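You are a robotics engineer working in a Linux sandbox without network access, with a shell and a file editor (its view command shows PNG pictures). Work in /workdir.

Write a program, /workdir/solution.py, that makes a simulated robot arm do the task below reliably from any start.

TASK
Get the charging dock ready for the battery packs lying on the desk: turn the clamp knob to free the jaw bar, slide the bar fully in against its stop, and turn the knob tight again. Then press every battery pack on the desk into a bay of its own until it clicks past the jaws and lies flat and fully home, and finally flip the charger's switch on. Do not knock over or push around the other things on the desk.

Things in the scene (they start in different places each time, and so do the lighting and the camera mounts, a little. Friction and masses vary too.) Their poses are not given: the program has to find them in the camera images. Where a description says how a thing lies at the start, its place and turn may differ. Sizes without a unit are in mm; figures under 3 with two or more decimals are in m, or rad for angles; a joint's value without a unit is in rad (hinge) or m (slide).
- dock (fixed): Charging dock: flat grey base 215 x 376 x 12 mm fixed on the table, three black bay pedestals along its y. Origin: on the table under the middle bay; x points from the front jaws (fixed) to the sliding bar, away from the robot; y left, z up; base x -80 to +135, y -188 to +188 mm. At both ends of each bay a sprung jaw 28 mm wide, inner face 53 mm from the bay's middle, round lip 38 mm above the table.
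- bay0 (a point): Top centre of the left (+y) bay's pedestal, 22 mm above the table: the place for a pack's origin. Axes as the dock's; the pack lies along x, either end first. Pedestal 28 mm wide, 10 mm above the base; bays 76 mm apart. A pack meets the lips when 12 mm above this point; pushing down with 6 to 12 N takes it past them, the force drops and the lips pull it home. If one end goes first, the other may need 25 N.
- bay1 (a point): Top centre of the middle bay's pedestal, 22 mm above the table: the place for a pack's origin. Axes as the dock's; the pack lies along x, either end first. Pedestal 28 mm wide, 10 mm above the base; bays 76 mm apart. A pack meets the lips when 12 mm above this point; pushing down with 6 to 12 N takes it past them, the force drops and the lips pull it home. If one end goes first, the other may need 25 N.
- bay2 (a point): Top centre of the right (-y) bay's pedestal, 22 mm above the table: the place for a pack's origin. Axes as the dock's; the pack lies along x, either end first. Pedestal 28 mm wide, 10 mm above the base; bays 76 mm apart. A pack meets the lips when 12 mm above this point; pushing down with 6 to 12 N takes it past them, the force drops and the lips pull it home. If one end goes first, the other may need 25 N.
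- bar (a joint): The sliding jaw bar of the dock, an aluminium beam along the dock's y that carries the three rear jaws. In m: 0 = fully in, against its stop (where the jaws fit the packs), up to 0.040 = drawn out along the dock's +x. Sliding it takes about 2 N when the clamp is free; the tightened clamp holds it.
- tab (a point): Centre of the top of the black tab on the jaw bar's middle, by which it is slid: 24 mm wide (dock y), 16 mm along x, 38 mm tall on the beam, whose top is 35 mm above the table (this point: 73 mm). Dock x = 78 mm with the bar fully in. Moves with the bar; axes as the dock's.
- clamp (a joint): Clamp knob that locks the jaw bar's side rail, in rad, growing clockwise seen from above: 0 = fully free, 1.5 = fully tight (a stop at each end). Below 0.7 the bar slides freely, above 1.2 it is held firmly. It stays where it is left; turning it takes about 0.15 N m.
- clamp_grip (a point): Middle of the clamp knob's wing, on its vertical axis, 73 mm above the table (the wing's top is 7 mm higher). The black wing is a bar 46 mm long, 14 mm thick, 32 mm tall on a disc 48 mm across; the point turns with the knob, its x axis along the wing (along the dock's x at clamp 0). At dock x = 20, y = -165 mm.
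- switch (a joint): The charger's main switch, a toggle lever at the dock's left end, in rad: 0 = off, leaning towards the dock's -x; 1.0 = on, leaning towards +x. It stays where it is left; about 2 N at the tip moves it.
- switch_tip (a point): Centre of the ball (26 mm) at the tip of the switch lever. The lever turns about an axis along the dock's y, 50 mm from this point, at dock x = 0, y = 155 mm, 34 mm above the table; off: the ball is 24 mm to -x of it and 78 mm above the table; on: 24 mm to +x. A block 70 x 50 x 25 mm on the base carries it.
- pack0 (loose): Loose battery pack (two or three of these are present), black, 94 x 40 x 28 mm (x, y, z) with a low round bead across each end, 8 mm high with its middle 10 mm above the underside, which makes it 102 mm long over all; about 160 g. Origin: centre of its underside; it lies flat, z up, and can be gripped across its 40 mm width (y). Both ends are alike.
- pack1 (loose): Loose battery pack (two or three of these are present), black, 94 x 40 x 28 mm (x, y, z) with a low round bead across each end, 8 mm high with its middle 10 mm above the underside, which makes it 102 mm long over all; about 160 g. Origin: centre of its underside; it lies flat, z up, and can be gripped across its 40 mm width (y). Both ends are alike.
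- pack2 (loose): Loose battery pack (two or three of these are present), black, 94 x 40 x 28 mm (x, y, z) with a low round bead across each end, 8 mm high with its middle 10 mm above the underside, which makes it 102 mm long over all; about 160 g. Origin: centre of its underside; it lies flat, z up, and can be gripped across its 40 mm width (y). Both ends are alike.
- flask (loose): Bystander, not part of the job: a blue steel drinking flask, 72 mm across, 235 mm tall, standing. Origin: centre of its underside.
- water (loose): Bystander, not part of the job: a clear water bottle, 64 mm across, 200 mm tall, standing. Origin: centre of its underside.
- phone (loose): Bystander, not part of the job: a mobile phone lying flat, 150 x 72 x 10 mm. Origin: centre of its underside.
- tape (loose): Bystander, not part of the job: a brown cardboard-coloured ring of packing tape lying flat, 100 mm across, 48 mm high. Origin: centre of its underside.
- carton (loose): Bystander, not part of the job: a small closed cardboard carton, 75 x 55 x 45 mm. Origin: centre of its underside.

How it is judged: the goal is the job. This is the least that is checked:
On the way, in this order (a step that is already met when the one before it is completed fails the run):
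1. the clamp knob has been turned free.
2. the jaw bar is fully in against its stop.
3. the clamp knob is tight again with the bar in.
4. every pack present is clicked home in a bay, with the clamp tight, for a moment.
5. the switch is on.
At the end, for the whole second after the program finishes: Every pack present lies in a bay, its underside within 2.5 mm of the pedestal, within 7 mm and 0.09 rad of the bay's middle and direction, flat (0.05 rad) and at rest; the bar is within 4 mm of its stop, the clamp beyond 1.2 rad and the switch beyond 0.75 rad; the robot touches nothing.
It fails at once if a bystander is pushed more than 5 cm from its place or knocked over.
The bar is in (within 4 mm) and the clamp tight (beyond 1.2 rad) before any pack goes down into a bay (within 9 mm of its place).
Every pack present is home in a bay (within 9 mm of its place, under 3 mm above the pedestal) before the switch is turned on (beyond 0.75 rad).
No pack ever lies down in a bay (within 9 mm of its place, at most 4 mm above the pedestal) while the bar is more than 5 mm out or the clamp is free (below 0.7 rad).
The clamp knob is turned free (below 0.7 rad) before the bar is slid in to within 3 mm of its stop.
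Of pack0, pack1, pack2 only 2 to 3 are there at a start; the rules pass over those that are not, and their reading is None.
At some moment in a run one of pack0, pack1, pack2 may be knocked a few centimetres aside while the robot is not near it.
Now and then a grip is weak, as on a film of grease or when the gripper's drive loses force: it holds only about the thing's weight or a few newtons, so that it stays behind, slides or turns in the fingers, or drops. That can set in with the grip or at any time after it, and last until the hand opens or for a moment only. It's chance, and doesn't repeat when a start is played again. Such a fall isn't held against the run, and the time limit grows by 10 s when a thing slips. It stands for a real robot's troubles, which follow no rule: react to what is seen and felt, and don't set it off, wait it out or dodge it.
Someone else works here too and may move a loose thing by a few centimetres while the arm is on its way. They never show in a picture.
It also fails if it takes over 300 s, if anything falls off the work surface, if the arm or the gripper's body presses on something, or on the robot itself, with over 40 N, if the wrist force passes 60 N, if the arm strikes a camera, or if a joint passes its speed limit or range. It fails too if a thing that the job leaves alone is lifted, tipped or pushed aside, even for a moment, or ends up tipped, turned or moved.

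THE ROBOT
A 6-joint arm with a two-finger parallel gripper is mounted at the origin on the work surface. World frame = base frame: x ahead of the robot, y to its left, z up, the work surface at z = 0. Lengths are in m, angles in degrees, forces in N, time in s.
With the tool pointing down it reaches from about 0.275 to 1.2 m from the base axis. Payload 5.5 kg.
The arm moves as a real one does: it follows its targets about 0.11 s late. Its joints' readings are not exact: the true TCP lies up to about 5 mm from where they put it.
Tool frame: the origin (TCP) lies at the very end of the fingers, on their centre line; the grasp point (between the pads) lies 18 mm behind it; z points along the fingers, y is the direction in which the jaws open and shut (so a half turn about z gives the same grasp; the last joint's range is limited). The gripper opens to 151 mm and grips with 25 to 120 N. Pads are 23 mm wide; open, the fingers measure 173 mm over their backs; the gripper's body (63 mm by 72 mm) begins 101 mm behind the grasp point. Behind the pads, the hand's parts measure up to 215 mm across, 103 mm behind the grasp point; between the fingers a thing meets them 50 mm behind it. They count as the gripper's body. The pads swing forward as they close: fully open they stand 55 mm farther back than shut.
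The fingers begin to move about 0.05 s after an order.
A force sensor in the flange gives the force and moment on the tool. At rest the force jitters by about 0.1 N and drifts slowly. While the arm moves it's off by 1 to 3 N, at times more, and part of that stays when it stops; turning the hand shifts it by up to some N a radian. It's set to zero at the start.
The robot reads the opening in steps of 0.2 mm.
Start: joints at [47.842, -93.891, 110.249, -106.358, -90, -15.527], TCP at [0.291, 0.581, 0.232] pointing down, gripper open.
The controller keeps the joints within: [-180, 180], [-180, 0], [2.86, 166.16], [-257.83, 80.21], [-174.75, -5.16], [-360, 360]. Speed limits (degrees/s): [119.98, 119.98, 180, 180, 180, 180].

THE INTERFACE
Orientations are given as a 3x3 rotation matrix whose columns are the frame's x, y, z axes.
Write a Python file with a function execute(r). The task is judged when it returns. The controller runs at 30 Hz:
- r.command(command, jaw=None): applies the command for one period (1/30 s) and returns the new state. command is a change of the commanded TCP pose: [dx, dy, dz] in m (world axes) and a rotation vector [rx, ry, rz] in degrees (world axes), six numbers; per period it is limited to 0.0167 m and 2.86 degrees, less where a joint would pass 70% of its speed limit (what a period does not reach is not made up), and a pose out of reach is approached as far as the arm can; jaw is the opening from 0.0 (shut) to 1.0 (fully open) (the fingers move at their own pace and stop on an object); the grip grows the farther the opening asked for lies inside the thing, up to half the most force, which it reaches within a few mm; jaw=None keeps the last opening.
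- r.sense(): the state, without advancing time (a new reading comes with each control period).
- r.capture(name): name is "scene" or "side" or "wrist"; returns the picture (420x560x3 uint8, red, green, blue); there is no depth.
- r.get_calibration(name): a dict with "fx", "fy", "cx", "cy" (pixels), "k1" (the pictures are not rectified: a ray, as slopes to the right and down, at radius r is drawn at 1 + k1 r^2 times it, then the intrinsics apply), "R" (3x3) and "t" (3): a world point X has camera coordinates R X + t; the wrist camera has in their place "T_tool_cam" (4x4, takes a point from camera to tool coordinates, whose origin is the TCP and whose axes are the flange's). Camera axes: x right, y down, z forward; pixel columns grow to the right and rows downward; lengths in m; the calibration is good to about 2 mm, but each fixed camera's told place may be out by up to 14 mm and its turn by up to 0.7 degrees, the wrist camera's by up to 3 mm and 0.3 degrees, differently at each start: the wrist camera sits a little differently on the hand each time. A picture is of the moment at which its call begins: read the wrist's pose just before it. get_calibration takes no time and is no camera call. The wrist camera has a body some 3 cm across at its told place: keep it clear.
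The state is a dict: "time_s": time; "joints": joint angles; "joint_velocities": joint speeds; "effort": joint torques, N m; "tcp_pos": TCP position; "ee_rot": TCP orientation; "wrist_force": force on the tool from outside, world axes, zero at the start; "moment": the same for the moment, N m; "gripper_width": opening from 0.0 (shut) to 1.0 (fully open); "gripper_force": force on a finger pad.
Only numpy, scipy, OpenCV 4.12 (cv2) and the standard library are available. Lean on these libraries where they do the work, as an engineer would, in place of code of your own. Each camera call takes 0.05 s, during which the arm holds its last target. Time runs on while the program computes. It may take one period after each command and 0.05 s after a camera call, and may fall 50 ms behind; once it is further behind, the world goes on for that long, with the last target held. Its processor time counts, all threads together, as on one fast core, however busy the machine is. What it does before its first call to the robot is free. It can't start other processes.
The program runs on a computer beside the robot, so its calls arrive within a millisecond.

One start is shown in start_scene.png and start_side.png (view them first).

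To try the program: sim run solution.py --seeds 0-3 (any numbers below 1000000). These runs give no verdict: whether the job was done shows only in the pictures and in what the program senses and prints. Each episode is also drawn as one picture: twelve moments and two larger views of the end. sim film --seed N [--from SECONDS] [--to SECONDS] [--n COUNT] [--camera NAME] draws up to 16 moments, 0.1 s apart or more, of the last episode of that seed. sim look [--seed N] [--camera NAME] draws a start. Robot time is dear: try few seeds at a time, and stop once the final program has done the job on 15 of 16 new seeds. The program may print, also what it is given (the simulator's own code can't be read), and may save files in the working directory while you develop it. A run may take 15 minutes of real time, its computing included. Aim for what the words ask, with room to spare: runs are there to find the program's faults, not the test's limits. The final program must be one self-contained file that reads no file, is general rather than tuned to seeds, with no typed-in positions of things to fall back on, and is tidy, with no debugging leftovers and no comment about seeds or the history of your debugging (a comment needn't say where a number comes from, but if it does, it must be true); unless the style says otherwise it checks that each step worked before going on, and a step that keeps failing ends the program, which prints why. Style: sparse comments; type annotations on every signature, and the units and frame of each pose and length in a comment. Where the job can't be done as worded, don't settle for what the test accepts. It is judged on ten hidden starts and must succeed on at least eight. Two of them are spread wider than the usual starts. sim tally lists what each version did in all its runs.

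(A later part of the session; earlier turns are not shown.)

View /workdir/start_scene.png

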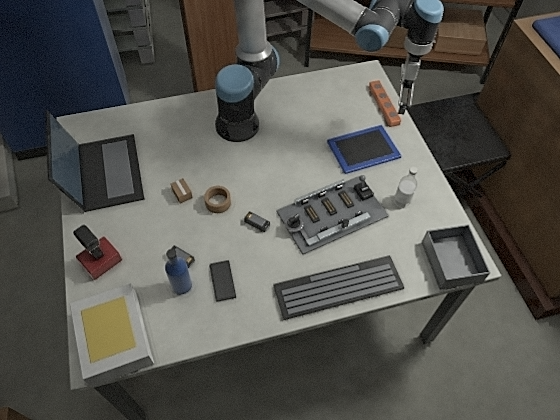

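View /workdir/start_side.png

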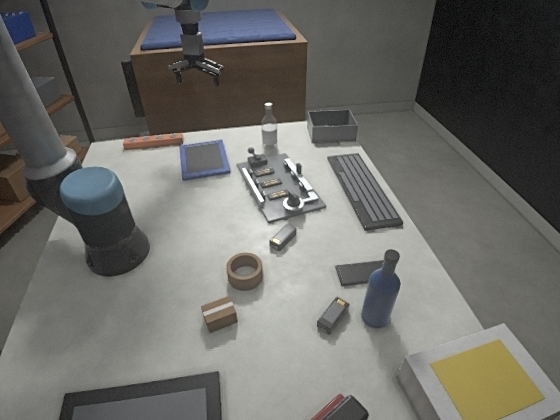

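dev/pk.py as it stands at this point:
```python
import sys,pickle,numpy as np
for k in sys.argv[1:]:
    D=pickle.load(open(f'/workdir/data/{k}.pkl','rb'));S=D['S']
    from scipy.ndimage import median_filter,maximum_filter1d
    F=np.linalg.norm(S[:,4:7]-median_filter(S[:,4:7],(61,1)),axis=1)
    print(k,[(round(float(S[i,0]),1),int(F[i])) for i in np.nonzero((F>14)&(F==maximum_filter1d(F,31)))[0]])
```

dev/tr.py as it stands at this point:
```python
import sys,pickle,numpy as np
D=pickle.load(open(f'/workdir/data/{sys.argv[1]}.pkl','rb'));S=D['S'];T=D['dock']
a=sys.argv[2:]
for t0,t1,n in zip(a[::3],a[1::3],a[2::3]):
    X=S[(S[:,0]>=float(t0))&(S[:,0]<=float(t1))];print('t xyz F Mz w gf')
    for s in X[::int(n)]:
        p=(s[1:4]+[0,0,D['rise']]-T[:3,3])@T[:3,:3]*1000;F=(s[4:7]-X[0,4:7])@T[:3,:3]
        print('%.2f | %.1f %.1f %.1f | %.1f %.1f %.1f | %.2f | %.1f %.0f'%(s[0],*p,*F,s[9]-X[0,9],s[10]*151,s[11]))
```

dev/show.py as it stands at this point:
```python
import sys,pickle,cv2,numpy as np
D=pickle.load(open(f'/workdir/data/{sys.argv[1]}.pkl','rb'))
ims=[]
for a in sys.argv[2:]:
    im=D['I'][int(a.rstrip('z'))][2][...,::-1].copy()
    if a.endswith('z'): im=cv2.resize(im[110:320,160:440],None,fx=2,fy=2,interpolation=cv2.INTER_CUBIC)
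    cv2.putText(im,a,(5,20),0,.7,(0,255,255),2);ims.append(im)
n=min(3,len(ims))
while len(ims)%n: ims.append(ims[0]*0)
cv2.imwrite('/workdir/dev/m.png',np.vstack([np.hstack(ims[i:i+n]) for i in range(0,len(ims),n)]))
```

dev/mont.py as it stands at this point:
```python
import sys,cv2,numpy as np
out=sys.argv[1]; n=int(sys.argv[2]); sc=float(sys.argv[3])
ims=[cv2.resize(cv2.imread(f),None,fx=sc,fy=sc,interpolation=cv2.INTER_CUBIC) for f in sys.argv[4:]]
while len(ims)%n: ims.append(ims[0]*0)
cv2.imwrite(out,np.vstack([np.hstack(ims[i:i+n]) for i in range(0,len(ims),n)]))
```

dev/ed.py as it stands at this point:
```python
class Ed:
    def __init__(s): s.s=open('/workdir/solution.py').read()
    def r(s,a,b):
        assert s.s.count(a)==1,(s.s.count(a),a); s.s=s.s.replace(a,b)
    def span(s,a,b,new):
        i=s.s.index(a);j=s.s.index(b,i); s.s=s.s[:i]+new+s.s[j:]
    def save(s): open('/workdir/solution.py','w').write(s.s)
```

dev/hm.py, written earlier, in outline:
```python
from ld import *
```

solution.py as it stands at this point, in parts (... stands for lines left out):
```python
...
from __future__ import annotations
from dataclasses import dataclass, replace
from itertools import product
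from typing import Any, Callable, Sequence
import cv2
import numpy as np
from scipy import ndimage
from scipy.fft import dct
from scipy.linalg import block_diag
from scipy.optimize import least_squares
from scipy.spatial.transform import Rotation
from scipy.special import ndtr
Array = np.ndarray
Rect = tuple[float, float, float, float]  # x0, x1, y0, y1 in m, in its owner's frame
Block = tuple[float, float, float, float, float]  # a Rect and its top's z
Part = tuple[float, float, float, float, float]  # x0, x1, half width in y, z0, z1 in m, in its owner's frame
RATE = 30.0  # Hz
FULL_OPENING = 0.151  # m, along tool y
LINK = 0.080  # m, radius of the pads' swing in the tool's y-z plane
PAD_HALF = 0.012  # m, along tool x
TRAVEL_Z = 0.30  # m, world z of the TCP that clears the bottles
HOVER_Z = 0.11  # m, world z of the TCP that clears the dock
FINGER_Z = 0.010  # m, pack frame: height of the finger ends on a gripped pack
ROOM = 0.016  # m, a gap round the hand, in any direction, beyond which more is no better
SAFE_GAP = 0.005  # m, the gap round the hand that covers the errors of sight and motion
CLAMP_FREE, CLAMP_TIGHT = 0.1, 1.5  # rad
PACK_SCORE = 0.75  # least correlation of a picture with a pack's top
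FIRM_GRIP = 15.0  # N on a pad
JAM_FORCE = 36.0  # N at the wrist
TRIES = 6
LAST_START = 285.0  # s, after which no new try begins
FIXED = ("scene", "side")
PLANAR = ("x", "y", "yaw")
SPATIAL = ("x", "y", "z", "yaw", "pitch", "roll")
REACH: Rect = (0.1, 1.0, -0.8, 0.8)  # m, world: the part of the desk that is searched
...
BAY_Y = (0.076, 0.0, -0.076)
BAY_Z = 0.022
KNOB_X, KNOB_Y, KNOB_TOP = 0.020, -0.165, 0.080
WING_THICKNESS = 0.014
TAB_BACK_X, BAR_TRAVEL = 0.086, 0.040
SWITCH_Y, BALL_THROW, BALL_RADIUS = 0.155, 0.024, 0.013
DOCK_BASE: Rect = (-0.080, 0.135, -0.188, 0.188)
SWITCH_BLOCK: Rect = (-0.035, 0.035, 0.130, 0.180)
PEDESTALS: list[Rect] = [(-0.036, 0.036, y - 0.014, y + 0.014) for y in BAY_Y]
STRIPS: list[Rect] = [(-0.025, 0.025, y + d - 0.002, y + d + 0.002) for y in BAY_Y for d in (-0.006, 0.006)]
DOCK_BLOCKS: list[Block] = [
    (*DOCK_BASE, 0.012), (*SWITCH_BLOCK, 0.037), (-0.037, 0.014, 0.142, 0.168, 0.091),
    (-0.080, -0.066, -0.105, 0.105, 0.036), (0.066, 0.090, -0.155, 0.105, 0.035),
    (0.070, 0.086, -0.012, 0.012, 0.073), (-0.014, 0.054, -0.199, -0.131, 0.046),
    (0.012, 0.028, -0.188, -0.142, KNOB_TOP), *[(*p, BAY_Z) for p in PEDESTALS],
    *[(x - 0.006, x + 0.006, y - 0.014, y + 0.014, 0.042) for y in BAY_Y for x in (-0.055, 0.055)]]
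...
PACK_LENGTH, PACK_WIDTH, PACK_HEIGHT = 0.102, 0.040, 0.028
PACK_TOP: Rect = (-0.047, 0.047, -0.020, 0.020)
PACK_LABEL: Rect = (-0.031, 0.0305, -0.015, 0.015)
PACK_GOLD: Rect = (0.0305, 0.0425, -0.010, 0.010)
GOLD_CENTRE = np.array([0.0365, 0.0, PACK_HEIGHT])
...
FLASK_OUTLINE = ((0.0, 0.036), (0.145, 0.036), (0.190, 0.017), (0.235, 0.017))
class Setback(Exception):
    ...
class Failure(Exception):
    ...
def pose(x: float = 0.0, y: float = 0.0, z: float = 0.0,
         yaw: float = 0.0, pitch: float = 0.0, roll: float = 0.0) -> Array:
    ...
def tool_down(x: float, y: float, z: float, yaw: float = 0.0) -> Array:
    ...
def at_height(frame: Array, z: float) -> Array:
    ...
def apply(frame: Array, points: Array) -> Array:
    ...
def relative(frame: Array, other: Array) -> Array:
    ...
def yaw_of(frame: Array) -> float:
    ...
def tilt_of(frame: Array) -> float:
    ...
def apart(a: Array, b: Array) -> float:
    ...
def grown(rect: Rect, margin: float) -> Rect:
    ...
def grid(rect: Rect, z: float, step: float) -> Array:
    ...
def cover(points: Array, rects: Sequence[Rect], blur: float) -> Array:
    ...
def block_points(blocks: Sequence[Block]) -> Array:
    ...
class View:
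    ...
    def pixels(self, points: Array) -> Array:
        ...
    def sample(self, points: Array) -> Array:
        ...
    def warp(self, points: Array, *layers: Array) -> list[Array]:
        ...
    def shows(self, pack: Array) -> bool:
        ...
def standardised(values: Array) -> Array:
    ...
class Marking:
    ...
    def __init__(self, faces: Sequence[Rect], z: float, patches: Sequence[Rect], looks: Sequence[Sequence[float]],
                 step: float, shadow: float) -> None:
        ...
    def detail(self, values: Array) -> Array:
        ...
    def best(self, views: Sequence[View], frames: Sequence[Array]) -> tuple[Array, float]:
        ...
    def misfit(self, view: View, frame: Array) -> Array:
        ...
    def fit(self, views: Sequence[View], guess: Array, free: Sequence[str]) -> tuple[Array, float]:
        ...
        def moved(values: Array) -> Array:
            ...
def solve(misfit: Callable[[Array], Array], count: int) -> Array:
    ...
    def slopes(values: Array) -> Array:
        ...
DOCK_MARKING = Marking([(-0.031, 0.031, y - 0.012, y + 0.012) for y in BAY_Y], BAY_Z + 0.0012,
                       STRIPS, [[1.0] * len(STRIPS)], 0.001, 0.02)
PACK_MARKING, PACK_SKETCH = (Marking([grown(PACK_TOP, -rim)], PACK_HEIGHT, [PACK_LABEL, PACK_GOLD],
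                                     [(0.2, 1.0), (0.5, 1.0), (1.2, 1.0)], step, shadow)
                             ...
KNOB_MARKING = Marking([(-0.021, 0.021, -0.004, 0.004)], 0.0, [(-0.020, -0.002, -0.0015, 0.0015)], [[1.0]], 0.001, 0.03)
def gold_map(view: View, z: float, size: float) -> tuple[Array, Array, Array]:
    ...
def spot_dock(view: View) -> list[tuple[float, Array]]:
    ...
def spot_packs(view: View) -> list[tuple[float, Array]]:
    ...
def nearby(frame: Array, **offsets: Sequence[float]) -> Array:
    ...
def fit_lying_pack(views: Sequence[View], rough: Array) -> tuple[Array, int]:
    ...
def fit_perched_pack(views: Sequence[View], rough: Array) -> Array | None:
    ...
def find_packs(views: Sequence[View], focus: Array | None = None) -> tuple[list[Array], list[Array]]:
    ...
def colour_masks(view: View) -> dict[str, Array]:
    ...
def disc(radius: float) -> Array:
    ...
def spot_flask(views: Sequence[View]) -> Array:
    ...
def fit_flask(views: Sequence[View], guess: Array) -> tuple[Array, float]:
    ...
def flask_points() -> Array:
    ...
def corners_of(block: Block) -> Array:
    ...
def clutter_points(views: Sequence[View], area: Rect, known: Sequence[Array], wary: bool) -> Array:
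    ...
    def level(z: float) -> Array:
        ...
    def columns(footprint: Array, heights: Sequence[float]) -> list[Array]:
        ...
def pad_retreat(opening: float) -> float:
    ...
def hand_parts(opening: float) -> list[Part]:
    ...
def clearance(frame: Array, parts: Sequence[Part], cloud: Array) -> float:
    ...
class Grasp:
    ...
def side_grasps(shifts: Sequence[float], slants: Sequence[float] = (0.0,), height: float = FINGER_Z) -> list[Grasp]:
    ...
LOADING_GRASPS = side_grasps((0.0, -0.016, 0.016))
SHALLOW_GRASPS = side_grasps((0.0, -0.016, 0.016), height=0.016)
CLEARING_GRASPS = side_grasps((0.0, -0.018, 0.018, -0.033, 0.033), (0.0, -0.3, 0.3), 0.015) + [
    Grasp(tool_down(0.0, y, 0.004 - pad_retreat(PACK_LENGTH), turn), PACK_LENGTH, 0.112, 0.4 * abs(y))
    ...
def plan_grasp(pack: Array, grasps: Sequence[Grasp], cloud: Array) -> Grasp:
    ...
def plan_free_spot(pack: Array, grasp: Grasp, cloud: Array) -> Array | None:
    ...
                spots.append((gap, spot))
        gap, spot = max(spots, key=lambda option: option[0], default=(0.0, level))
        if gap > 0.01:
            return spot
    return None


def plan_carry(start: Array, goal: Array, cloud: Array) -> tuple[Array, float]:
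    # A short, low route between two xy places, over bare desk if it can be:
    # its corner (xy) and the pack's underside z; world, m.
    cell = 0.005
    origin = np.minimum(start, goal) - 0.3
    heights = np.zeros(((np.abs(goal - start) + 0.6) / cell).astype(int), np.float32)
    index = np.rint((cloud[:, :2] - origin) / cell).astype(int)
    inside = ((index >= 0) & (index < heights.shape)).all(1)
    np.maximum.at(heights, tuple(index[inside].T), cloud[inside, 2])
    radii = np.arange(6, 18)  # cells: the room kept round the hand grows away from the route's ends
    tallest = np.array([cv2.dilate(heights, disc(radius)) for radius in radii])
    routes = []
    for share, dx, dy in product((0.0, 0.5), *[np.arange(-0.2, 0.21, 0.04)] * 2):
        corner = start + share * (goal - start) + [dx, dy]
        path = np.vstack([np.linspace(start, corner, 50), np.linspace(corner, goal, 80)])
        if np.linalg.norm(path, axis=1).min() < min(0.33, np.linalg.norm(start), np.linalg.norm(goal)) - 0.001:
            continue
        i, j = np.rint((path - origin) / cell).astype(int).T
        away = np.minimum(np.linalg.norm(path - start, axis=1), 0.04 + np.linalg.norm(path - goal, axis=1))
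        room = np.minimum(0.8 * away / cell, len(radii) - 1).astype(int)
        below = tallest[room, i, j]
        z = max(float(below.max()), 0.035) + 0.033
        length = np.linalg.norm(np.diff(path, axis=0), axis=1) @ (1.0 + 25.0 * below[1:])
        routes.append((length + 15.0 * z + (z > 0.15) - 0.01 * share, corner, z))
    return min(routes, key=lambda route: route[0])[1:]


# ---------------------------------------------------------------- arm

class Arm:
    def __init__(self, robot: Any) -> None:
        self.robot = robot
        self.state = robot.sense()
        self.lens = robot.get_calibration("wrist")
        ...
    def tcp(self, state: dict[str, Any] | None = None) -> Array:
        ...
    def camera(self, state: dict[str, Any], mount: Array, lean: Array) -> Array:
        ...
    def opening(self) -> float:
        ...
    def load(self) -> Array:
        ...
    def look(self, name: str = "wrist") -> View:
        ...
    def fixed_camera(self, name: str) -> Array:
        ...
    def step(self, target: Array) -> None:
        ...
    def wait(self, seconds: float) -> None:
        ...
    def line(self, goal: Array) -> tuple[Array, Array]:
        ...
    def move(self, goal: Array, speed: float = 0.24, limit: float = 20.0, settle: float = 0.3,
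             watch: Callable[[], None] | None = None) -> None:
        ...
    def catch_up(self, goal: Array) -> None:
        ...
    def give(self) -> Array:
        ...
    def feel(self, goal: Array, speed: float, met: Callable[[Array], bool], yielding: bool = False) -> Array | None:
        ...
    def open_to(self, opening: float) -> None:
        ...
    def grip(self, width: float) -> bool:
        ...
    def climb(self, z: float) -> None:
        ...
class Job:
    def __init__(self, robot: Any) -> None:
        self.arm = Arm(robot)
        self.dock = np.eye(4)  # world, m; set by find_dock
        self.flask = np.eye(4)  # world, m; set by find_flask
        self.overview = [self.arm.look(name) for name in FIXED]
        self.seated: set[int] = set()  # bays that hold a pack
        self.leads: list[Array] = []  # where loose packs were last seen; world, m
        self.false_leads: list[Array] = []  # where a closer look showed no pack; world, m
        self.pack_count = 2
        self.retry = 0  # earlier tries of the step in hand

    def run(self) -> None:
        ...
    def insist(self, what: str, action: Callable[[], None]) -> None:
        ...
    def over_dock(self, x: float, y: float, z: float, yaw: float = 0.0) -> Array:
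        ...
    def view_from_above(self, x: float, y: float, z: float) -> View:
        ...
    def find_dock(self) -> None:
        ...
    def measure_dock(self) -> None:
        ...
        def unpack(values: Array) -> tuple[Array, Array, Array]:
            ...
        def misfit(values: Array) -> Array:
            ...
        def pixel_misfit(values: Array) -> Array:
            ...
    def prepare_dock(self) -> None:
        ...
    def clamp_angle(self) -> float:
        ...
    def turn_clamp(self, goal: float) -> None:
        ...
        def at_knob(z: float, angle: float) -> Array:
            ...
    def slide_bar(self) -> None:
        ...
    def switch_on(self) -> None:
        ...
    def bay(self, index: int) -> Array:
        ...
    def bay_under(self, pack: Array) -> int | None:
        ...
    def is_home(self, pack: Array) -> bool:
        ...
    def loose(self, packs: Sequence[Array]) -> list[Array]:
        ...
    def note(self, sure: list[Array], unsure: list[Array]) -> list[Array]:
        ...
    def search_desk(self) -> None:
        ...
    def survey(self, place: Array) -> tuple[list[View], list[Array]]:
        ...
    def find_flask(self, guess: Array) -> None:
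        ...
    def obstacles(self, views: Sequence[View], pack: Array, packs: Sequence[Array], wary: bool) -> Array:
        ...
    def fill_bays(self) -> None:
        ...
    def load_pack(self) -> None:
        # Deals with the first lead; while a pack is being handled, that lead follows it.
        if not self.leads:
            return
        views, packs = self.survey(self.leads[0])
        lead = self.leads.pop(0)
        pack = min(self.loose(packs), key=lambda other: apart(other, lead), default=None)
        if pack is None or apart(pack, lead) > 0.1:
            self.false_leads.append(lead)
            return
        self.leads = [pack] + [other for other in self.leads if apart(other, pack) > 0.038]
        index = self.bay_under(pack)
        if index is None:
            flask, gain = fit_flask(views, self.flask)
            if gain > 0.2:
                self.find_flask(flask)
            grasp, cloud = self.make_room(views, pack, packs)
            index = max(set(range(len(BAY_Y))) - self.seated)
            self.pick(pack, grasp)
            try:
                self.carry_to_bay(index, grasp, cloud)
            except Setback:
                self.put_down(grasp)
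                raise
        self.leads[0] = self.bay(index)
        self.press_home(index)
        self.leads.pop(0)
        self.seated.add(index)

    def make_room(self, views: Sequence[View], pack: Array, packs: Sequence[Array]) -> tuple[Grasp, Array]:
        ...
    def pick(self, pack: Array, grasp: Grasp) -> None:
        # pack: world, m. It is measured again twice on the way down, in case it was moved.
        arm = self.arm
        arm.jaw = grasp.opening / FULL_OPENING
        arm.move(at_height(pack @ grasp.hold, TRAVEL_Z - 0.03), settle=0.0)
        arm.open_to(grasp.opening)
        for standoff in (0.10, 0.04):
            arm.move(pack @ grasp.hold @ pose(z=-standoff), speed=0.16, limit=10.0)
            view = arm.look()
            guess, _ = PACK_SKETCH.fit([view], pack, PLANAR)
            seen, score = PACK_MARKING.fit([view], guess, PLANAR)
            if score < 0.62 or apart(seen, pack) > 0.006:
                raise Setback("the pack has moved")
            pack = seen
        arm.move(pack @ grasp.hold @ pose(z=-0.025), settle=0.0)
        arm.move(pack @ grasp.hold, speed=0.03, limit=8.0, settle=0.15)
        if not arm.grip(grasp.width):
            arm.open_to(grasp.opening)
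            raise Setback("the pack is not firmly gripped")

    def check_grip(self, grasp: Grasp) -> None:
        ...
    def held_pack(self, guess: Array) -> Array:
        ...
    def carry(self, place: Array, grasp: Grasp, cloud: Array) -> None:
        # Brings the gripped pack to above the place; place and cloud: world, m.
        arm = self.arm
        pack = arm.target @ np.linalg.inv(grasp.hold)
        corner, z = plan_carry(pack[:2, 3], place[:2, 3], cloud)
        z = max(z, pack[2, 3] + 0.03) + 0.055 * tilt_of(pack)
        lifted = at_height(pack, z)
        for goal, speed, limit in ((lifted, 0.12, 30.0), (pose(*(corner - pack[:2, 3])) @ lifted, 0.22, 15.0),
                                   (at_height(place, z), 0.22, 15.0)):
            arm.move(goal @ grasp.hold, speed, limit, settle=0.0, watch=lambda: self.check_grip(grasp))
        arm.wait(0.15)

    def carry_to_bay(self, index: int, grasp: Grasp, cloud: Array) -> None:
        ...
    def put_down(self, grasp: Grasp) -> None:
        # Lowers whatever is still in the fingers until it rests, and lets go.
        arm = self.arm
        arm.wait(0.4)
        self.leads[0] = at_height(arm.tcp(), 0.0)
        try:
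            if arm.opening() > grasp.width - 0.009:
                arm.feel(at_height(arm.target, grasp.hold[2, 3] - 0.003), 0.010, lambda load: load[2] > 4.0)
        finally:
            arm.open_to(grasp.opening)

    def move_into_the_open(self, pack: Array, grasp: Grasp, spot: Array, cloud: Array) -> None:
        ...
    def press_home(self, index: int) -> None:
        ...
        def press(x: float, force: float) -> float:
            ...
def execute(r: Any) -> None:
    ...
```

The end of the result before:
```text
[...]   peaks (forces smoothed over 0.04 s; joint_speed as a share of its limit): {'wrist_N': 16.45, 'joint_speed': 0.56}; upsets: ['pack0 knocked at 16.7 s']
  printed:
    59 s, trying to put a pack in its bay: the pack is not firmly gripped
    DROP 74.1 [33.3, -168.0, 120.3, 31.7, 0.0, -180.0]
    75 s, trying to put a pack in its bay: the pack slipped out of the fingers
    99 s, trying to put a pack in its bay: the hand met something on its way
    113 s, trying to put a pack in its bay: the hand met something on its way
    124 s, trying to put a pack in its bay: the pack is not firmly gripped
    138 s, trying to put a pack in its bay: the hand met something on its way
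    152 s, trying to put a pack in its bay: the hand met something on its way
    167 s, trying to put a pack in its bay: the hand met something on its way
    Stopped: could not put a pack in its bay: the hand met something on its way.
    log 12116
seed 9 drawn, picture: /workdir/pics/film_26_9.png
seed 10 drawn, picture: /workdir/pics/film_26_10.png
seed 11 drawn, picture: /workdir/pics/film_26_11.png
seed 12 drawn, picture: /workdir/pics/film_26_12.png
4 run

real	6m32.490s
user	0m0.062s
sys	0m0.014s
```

```bash
cd /workdir; for k in 13208 17080 12116; do echo == $k; awk '$1>56 && $1<116' data/$k.txt | grep -v -e 'obstacles' -e flask -e 'feel None' -e 'press_home' -e ' fit ' | cut -c1-170; grep catch data/$k.txt; done; python3 dev/pk.py 13208 17080 12116; sim film --seed 11 --from 63 --to 86 --n 12 --camera wrist; python3 dev/tr.py 17080 72 73.3 4 104 105.3 4
```

```text
== 13208
  62.1 #20 find_packs [[[612.8, -252.0, 0.0, 128.5, 0.0, 0.0], [401.4, -321.1, 0.0, -134.2, 0.0, 0.0]], []] cpu0.4
  62.1 #20 plan_grasp ('G', [0.0, 0.0, 7.5, 180.0, 0.0, 180.0], 0.056, 0.0158) cpu0.0
  68.4 #22 pick None cpu0.3
  68.4 #23 held_pack [0.1, 0.2, 7.5, -179.8, 0.0, 180.0] cpu0.0
  68.4 #23 plan_carry [[0.5744, -0.1751], 0.113] cpu0.1
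  71.7 #23 put_down None cpu0.0
  75.8 #26 find_packs [[], [[401.4, -321.9, 0.0, -133.9, 0.0, 0.0]]] cpu0.3
  79.9 #29 find_packs [[[401.2, -321.5, 0.0, -133.8, 0.0, 0.0]], []] cpu1.6
  79.9 #29 plan_grasp ('G', [-16.0, 0.0, 7.5, 180.0, 0.0, 180.0], 0.056, 0.016) cpu0.0
  87.0 #31 pick None cpu0.3
  87.0 #32 held_pack [-15.9, -0.1, 7.5, -180.0, 0.0, 180.0] cpu0.0
  87.0 #32 plan_carry [[0.3487, 0.0296], 0.081] cpu0.0
  90.3 #33 held_pack [-15.9, -0.0, 7.5, -179.4, 0.0, 180.0] cpu0.0
  92.0 #33 feel [15.9, -76.0, 84.2, 0.0, 0.0, 180.0] cpu0.0
  92.3 #33 put_down None cpu0.0
  96.5 #36 find_packs [[[460.4, -18.3, 47.3, -175.3, 31.2, 0.5]], []] cpu0.5
  96.5 #36 plan_grasp ('G', [0.0, 0.0, 7.5, 180.0, 0.0, 180.0], 0.056, 0.016) cpu0.1
  99.9 #36 catch_up None cpu0.0
 103.1 #38 pick None cpu0.3
 103.1 #39 held_pack [0.6, -0.0, 7.5, -180.0, 0.0, 180.0] cpu0.0
 103.1 #39 plan_carry [[0.4575, -0.0184], 0.068] cpu0.0
 104.6 #40 held_pack [0.7, 0.2, 7.5, -179.6, 0.0, -180.0] cpu0.1
 105.7 #41 held_pack [0.5, 0.2, 7.5, -179.6, 0.0, -180.0] cpu0.0
 108.7 #41 feel [-0.7, -75.8, 30.6, 0.0, 0.0, -180.0] cpu0.0
 113.9 #42 feel [0.1, -76.1, 50.0, 0.0, -0.0, 180.0] cpu0.0
  99.9 #36 catch_up None cpu0.0
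== 17080
  57.6 #18 pick None cpu0.3
  57.6 #19 held_pack [0.1, 0.4, 7.5, -0.1, 0.0, 180.0] cpu0.1
  57.6 #19 plan_carry [[0.6748, -0.0486], 0.113] cpu0.0
  61.8 #19 put_down None cpu0.0
  65.9 #22 find_packs [[[530.4, -92.9, 0.0, -135.8, 0.0, 0.0], [502.7, 141.9, 27.5, -12.5, 5.3, -6.4]], [[376.4, -326.4, -0.0, -74.1, 0.0, 0.0]]] cpu0.9
  65.9 #22 plan_grasp ('G', [0.0, 0.0, 7.5, 0.0, 0.0, 180.0], 0.056, 0.013) cpu0.0
  77.1 #27 find_packs [[[530.5, -93.0, 0.0, -135.9, 0.0, 0.0], [502.5, 140.8, 27.2, -12.2, 5.3, -6.8]], [[376.8, -326.5, -0.0, -74.3, 0.0, 0.0]]] cpu1.0
  77.1 #27 plan_grasp ('G', [0.0, 0.0, 7.5, 0.0, 0.0, 180.0], 0.056, 0.0125) cpu0.1
  83.7 #29 pick None cpu0.3
  83.7 #30 held_pack [0.2, 0.5, 7.5, -0.5, 0.0, 180.0] cpu0.1
  83.7 #30 plan_carry [[0.5023, 0.1377], 0.068] cpu0.0
  84.8 #31 held_pack [0.2, 0.6, 7.5, -0.8, 0.0, 180.0] cpu0.0
  85.5 #32 held_pack [0.2, 0.6, 7.5, -0.8, 0.0, 180.0] cpu0.0
  88.4 #32 feel [-0.4, -76.0, 30.9, -0.0, -0.0, 180.0] cpu0.0
  93.6 #33 feel [0.1, -76.0, 50.0, 0.0, -0.0, 180.0] cpu0.0
  98.2 #36 find_packs [[[529.4, -92.8, 0.0, -135.9, 0.0, 0.0], [376.4, -326.3, -0.0, -76.9, 0.0, 0.0]], [[494.9, 151.8, 0.0, -7.7, 0.0, 0.0]]] cpu0.9
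  98.2 #36 plan_grasp ('G', [0.0, 0.0, 7.5, 180.0, 0.0, 180.0], 0.056, 0.016) cpu0.0
 109.7 #41 find_packs [[[529.0, -92.8, 0.0, -135.8, 0.0, 0.0]], []] cpu0.7
 109.7 #41 plan_grasp ('G', [0.0, 0.0, 7.5, 180.0, 0.0, 180.0], 0.056, 0.016) cpu0.0
== 12116
  64.4 #21 find_packs [[[542.5, -340.2, 0.0, 82.1, 0.0, 0.0], [612.1, -214.6, 0.0, -111.1, 0.0, 0.0]], []] cpu0.7
  64.4 #21 plan_grasp ('G', [0.0, 0.0, 7.5, 180.0, 0.0, 180.0], 0.056, 0.0146) cpu0.0
  71.3 #23 pick None cpu0.3
  71.3 #24 held_pack [0.6, 0.7, 7.5, 179.7, 0.0, 180.0] cpu0.1
  71.3 #24 plan_carry [[0.5622, -0.0668], 0.113] cpu0.0
  75.3 #24 put_down None cpu0.0
  79.4 #27 find_packs [[], [[545.2, -340.1, 0.0, 83.6, 0.0, 0.0]]] cpu0.4
  84.3 #30 find_packs [[[541.2, -339.6, 0.0, 82.0, 0.0, 0.0]], []] cpu0.9
  84.3 #30 plan_grasp ('G', [0.0, 0.0, 7.5, 0.0, 0.0, 180.0], 0.056, 0.016) cpu0.0
  91.7 #32 pick None cpu0.3
  91.7 #33 held_pack [0.5, 0.6, 7.5, -0.2, 0.0, 180.0] cpu0.1
  91.7 #33 plan_carry [[0.4868, -0.089], 0.113] cpu0.1
  95.9 #34 held_pack [0.5, 0.8, 7.5, -0.2, 0.0, 180.0] cpu0.1
  98.8 #34 feel [-0.2, -76.1, 73.5, -0.0, -0.0, 180.0] cpu0.1
  99.1 #34 put_down None cpu0.1
 103.4 #37 find_packs [[[512.9, 160.9, 59.1, -6.1, -13.7, -3.0]], []] cpu0.7
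 103.4 #37 plan_grasp ('G', [0.0, 0.0, 7.5, 0.0, 0.0, 180.0], 0.056, 0.016) cpu0.1
 109.2 #39 pick None cpu0.3
 109.2 #40 held_pack [0.1, 0.9, 7.5, -0.2, 0.0, 180.0] cpu0.1
 109.2 #40 plan_carry [[0.5124, 0.1611], 0.068] cpu0.1
 110.4 #41 held_pack [0.1, 0.9, 7.5, -0.0, 0.0, 180.0] cpu0.0
 113.1 #41 feel [0.2, -76.0, 72.9, -0.0, -0.0, 180.0] cpu0.1
 113.4 #41 put_down None cpu0.1
13208 [(7.3, 20), (20.6, 19), (34.5, 20), (41.7, 14), (86.6, 16), (90.7, 29), (108.6, 21), (113.8, 27)]
17080 [(6.9, 18), (20.1, 20), (34.1, 16), (88.3, 16), (93.5, 26), (131.3, 24), (144.4, 16), (157.5, 17), (165.6, 18), (170.8, 23)]
12116 [(6.8, 18), (16.6, 16), (20.3, 20), (34.5, 17), (96.7, 17), (111.0, 19), (135.6, 18), (149.8, 17), (164.3, 17)]
picture: /workdir/pics/part_3_11.png
t xyz F Mz w gf
72.00 | 0.6 -68.1 35.1 | 0.0 0.0 0.0 | 0.00 | 38.1 50
72.13 | 0.7 -68.2 35.2 | 1.7 -0.8 -7.4 | 0.03 | 38.9 30
72.27 | 0.5 -68.1 35.1 | 2.8 -0.8 -7.3 | 0.06 | 39.8 4
72.40 | 0.5 -68.1 35.1 | 2.9 -0.8 -7.2 | 0.07 | 39.8 4
72.53 | 0.5 -68.1 35.1 | 2.8 -0.7 -6.7 | 0.07 | 55.5 0
72.67 | 0.5 -68.1 35.1 | 2.8 -0.8 -7.0 | 0.07 | 56.0 0
72.80 | 0.2 -68.2 36.7 | 2.2 -0.8 -8.2 | 0.07 | 56.0 0
72.93 | -0.1 -68.2 51.9 | 2.1 -1.3 -8.9 | 0.07 | 56.0 0
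73.07 | 0.2 -68.2 84.4 | 3.1 -1.2 -8.1 | 0.06 | 56.0 0
73.20 | 0.6 -68.1 128.7 | 2.6 0.4 -7.7 | 0.06 | 56.0 0
t xyz F Mz w gf
104.00 | 59.0 -298.3 7.5 | 0.0 0.0 0.0 | 0.00 | 42.5 0
104.13 | 59.0 -298.3 7.5 | -0.9 0.7 1.0 | -0.00 | 40.3 1
104.27 | 59.1 -298.4 7.7 | -6.1 1.8 11.3 | -0.01 | 38.7 34
104.40 | 59.1 -298.4 8.0 | 0.3 0.6 1.3 | -0.02 | 37.6 59
104.53 | 58.7 -298.3 8.0 | 0.4 -0.2 -1.1 | 0.01 | 39.6 13
104.67 | 58.7 -298.3 8.0 | 0.3 -0.1 -1.2 | -0.00 | 39.6 12
104.80 | 58.8 -298.3 8.0 | 0.1 -0.1 0.1 | -0.01 | 45.8 0
104.93 | 58.8 -298.3 8.0 | 0.2 -0.1 -0.0 | -0.01 | 56.0 0
105.07 | 58.8 -298.3 8.1 | 0.3 -0.2 -0.5 | 0.00 | 56.0 0
105.20 | 58.3 -298.2 14.4 | 0.4 -0.5 -2.8 | 0.01 | 56.0 0
```

View /workdir/pics/part_3_11.png

```bash
cd /workdir; python3 dev/show.py 13208 24 25 26; cp dev/m.png dev/a.png; python3 dev/show.py 12116 25 26 27; python3 dev/mont.py dev/m.png 1 1.1 dev/a.png dev/m.png
```

View /workdir/dev/m.png

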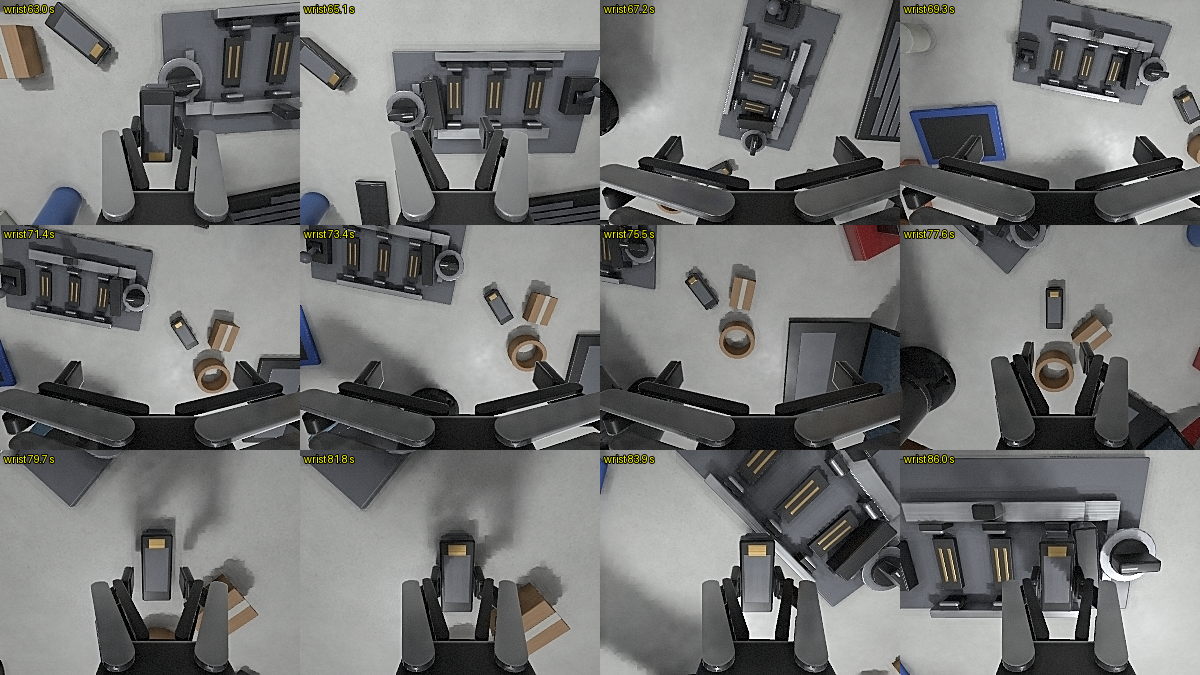

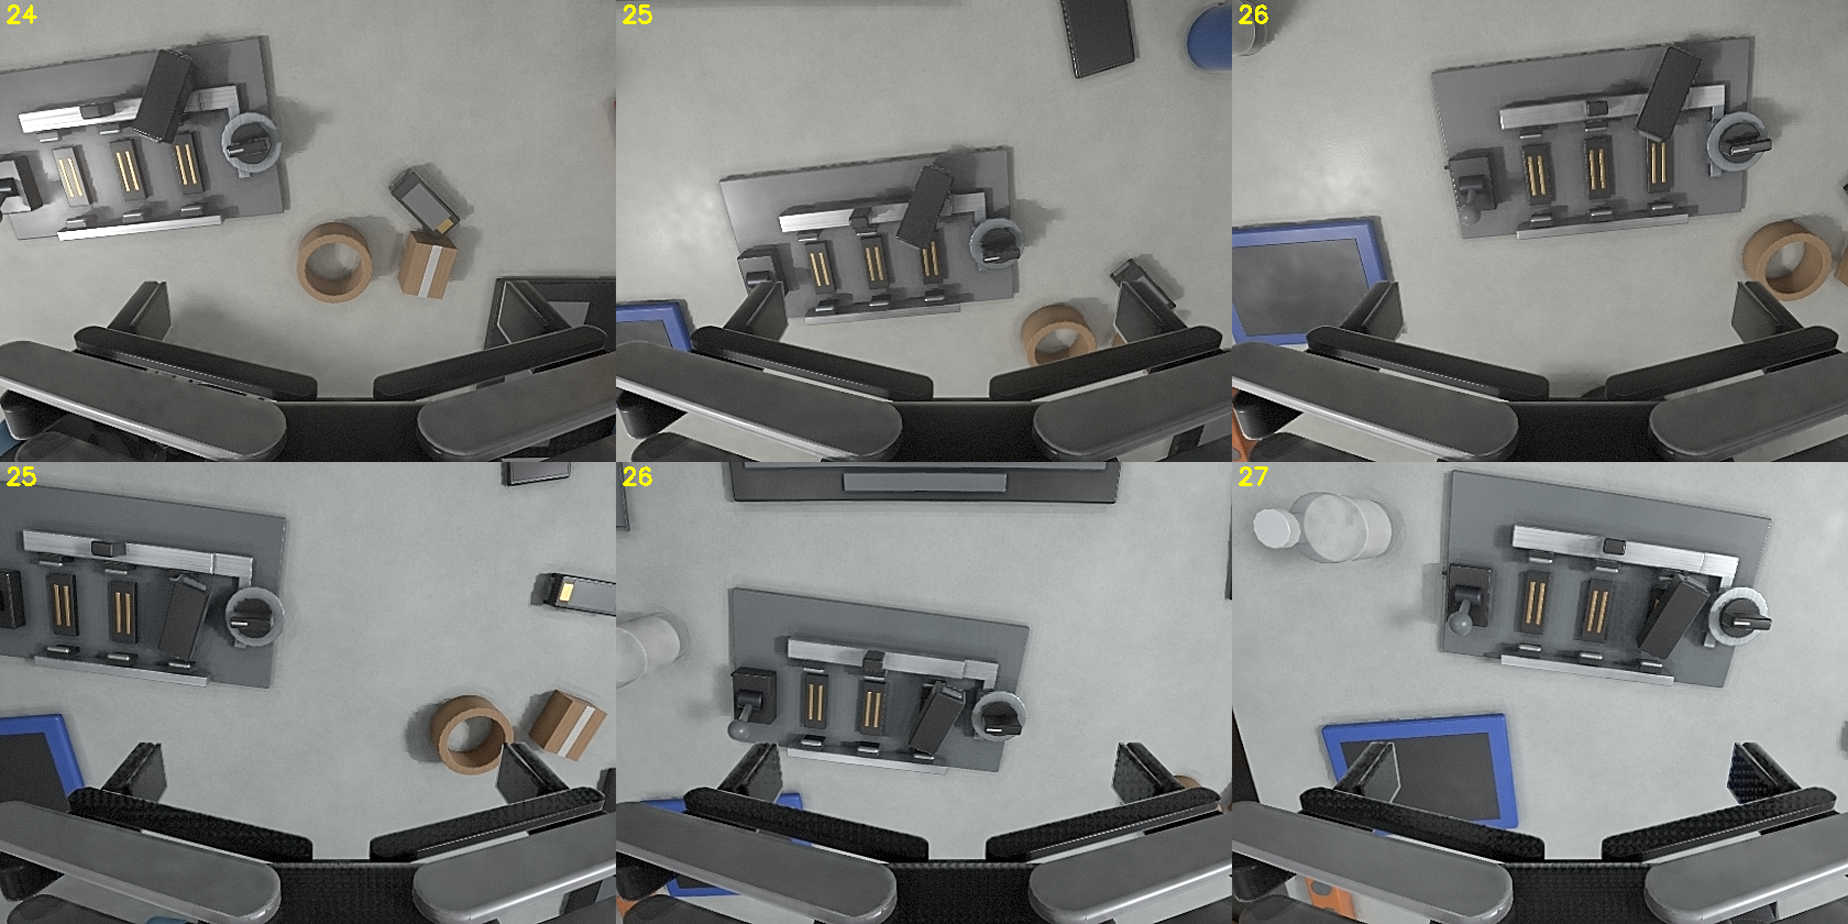

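```bash
cd /workdir/dev; python3 - <<'E'
from ed import Ed
e=Ed()
e.span("def plan_carry(","# ---------------------------------------------------------------- arm",'''def plan_carry(pack: Array, place: Array, cloud: Array) -> list[Array]:
    # The pack's poses along a low route to above the place; world, m. A pack that falls on something
    # tumbles, so the route keeps over bare desk where it can and comes in along the place's x.
    start, goal, cell = pack[:2, 3], place[:2, 3], 0.005
    origin = np.minimum(start, goal) - 0.35
    heights = np.zeros(((np.abs(goal - start) + 0.7) / cell).astype(int), np.float32)
    index = np.rint((cloud[:, :2] - origin) / cell).astype(int)
    inside = ((index >= 0) & (index < heights.shape)).all(1)
    np.maximum.at(heights, tuple(index[inside].T), cloud[inside, 2])
    tallest = np.array([cv2.dilate(heights, disc(radius)) for radius in range(7, 17)])  # within 35 to 80 mm
    innermost = min(0.32, np.linalg.norm(start), np.linalg.norm(goal)) - 0.001
    along = np.linspace(0.0, 1.0, 50)[:, None]
    routes = []
    for run_in, dx, dy in product((-0.14, -0.10, 0.0, 0.14), *[np.arange(-0.24, 0.25, 0.03)] * 2):
        entry = goal + run_in * place[:2, 0]
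        corner = (2 * start + entry) / 3 + [dx, dy]
        path = np.vstack([a + along * (b - a) for a, b in ((start, corner), (corner, entry), (entry, goal))])
        if np.linalg.norm(path, axis=1).min() < innermost:
            continue
        # The room kept round the hand is small where it leaves and arrives, and full where it turns.
        away = np.minimum(np.linalg.norm(path - start, axis=1), 0.04 + np.linalg.norm(path - goal, axis=1))
        room = np.minimum(0.7 * away / cell, len(tallest) - 1).astype(int)
        room[-len(along):] = 0
        i, j = np.rint((path - origin) / cell).astype(int).T
        z = max(float(tallest[room, i, j].max()), 0.035, pack[2, 3]) + 0.033
        risk = np.linalg.norm(np.diff(path, axis=0), axis=1) @ (1.0 + (tallest[0, i, j][1:] / 0.022) ** 2)
        routes.append((risk + 8.0 * z + 5.0 * (z > 0.15), z, corner, entry))
    _, z, corner, entry = min(routes, key=lambda route: route[0])
    z += 0.055 * tilt_of(pack)
    return [at_height(frame, z) for frame in
            (pack, pose(*(corner - start)) @ pack, pose(*(entry - goal)) @ place, place)]


''')
e.span("        pack = arm.target @ np.linalg.inv(grasp.hold)","        arm.wait(0.15)\n\n    def carry_to_bay",'''        route = plan_carry(arm.target @ np.linalg.inv(grasp.hold), place, cloud)
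        for goal, speed, limit in zip(route, (0.12, 0.22, 0.22, 0.18), (30.0, 15.0, 15.0, 15.0)):
            arm.move(goal @ grasp.hold, speed, limit, settle=0.0, watch=lambda: self.check_grip(grasp))
''')
e.r("        arm.wait(0.15)\n\n    def carry_to_bay","        arm.move(arm.target, settle=0.2)\n\n    def carry_to_bay")
e.r("TRAVEL_Z - 0.03), settle=0.0)","TRAVEL_Z - 0.03), settle=0.2)")
e.r('''        lead = self.leads.pop(0)
        pack = min(self.loose(packs), key=lambda other: apart(other, lead), default=None)
        if pack is None or apart(pack, lead) > 0.1:
            self.false_leads.append(lead)
            return
        self.leads = [pack] + [other for other in self.leads if apart(other, pack) > 0.038]
''','''        lead = self.leads[0]
        pack = min(self.loose(packs), key=lambda other: apart(other, lead), default=None)
        if pack is None or apart(pack, lead) > 0.14:
            if self.let_go:
                raise Setback("the pack that left the hand does not lie label up near by")
            self.false_leads.append(self.leads.pop(0))
            return
        self.let_go = False
        self.leads = [pack] + [other for other in self.leads[1:] if apart(other, pack) > 0.038]
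''')
e.r("        self.leads[0] = at_height(arm.tcp(), 0.0)\n","        self.leads[0], self.let_go = at_height(arm.tcp(), 0.0), True\n")
e.r("        self.pack_count = 2\n","        self.let_go = False  # the first lead is where a pack left the hand\n        self.pack_count = 2\n")
e.save()
E
OPENBLAS_NUM_THREADS=1 python3 - <<'E'
from hm import *
o=[]
for k in '29386 93803 61900 41909'.split():
    L=Log(k);J=L.job;b=2
    J.flask=fit_flask([L.v(i) for i in (11,12,13)],spot_flask([L.v(0),L.v(1)]))[0]
    for l in open(f'../data/{k}.txt'):
        if 'obstacles' in l:
            n=int(l.split()[1][1:]);x,y=L.D['I'][n-1][1]['tcp_pos'][:2]-[.1,0];vs=[L.v(i) for i in (n-2,n-1,n)]
            P=sum(find_packs(vs,pose(x,y)),[]);p=min(P,key=lambda p:apart(p,pose(x,y)));c=J.obstacles(vs,p,P,True)
            t=time.time();r=plan_carry(p,J.bay(b),c);ctr=(.52,-.1);a=hmap(c,[p]+r,ctr);print(time.time()-t,r[0][2,3])
            cv2.polylines(a,[np.array([[(ctr[1]-q[1,3])/.0015+280,(ctr[0]-q[0,3])/.0015+210] for q in r]).astype('i4')],0,(0,0,255),2);o.append(a)
            J.seated.add(b);b-=1
cv2.imwrite('m.png',np.vstack([np.hstack(o[i:i+3]) for i in (0,3,6,9)]))
E
```

View /workdir/dev/m.png

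```text
0.14295363426208496 0.07499999943375588
0.13438081741333008 0.07500000025331974
0.14251255989074707 0.08300000074505806
0.09291219711303711 0.07499999943375588
0.14058446884155273 0.08300000074505806
0.13611364364624023 0.08300000074505806
0.15457749366760254 0.0790000012484453
0.1447744369506836 0.08100000041723251
0.15804052352905273 0.08100000041723251
0.16315770149230957 0.08100000041723251
0.16347813606262207 0.08300000156462192
0.14128589630126953 0.08100000123679638
```

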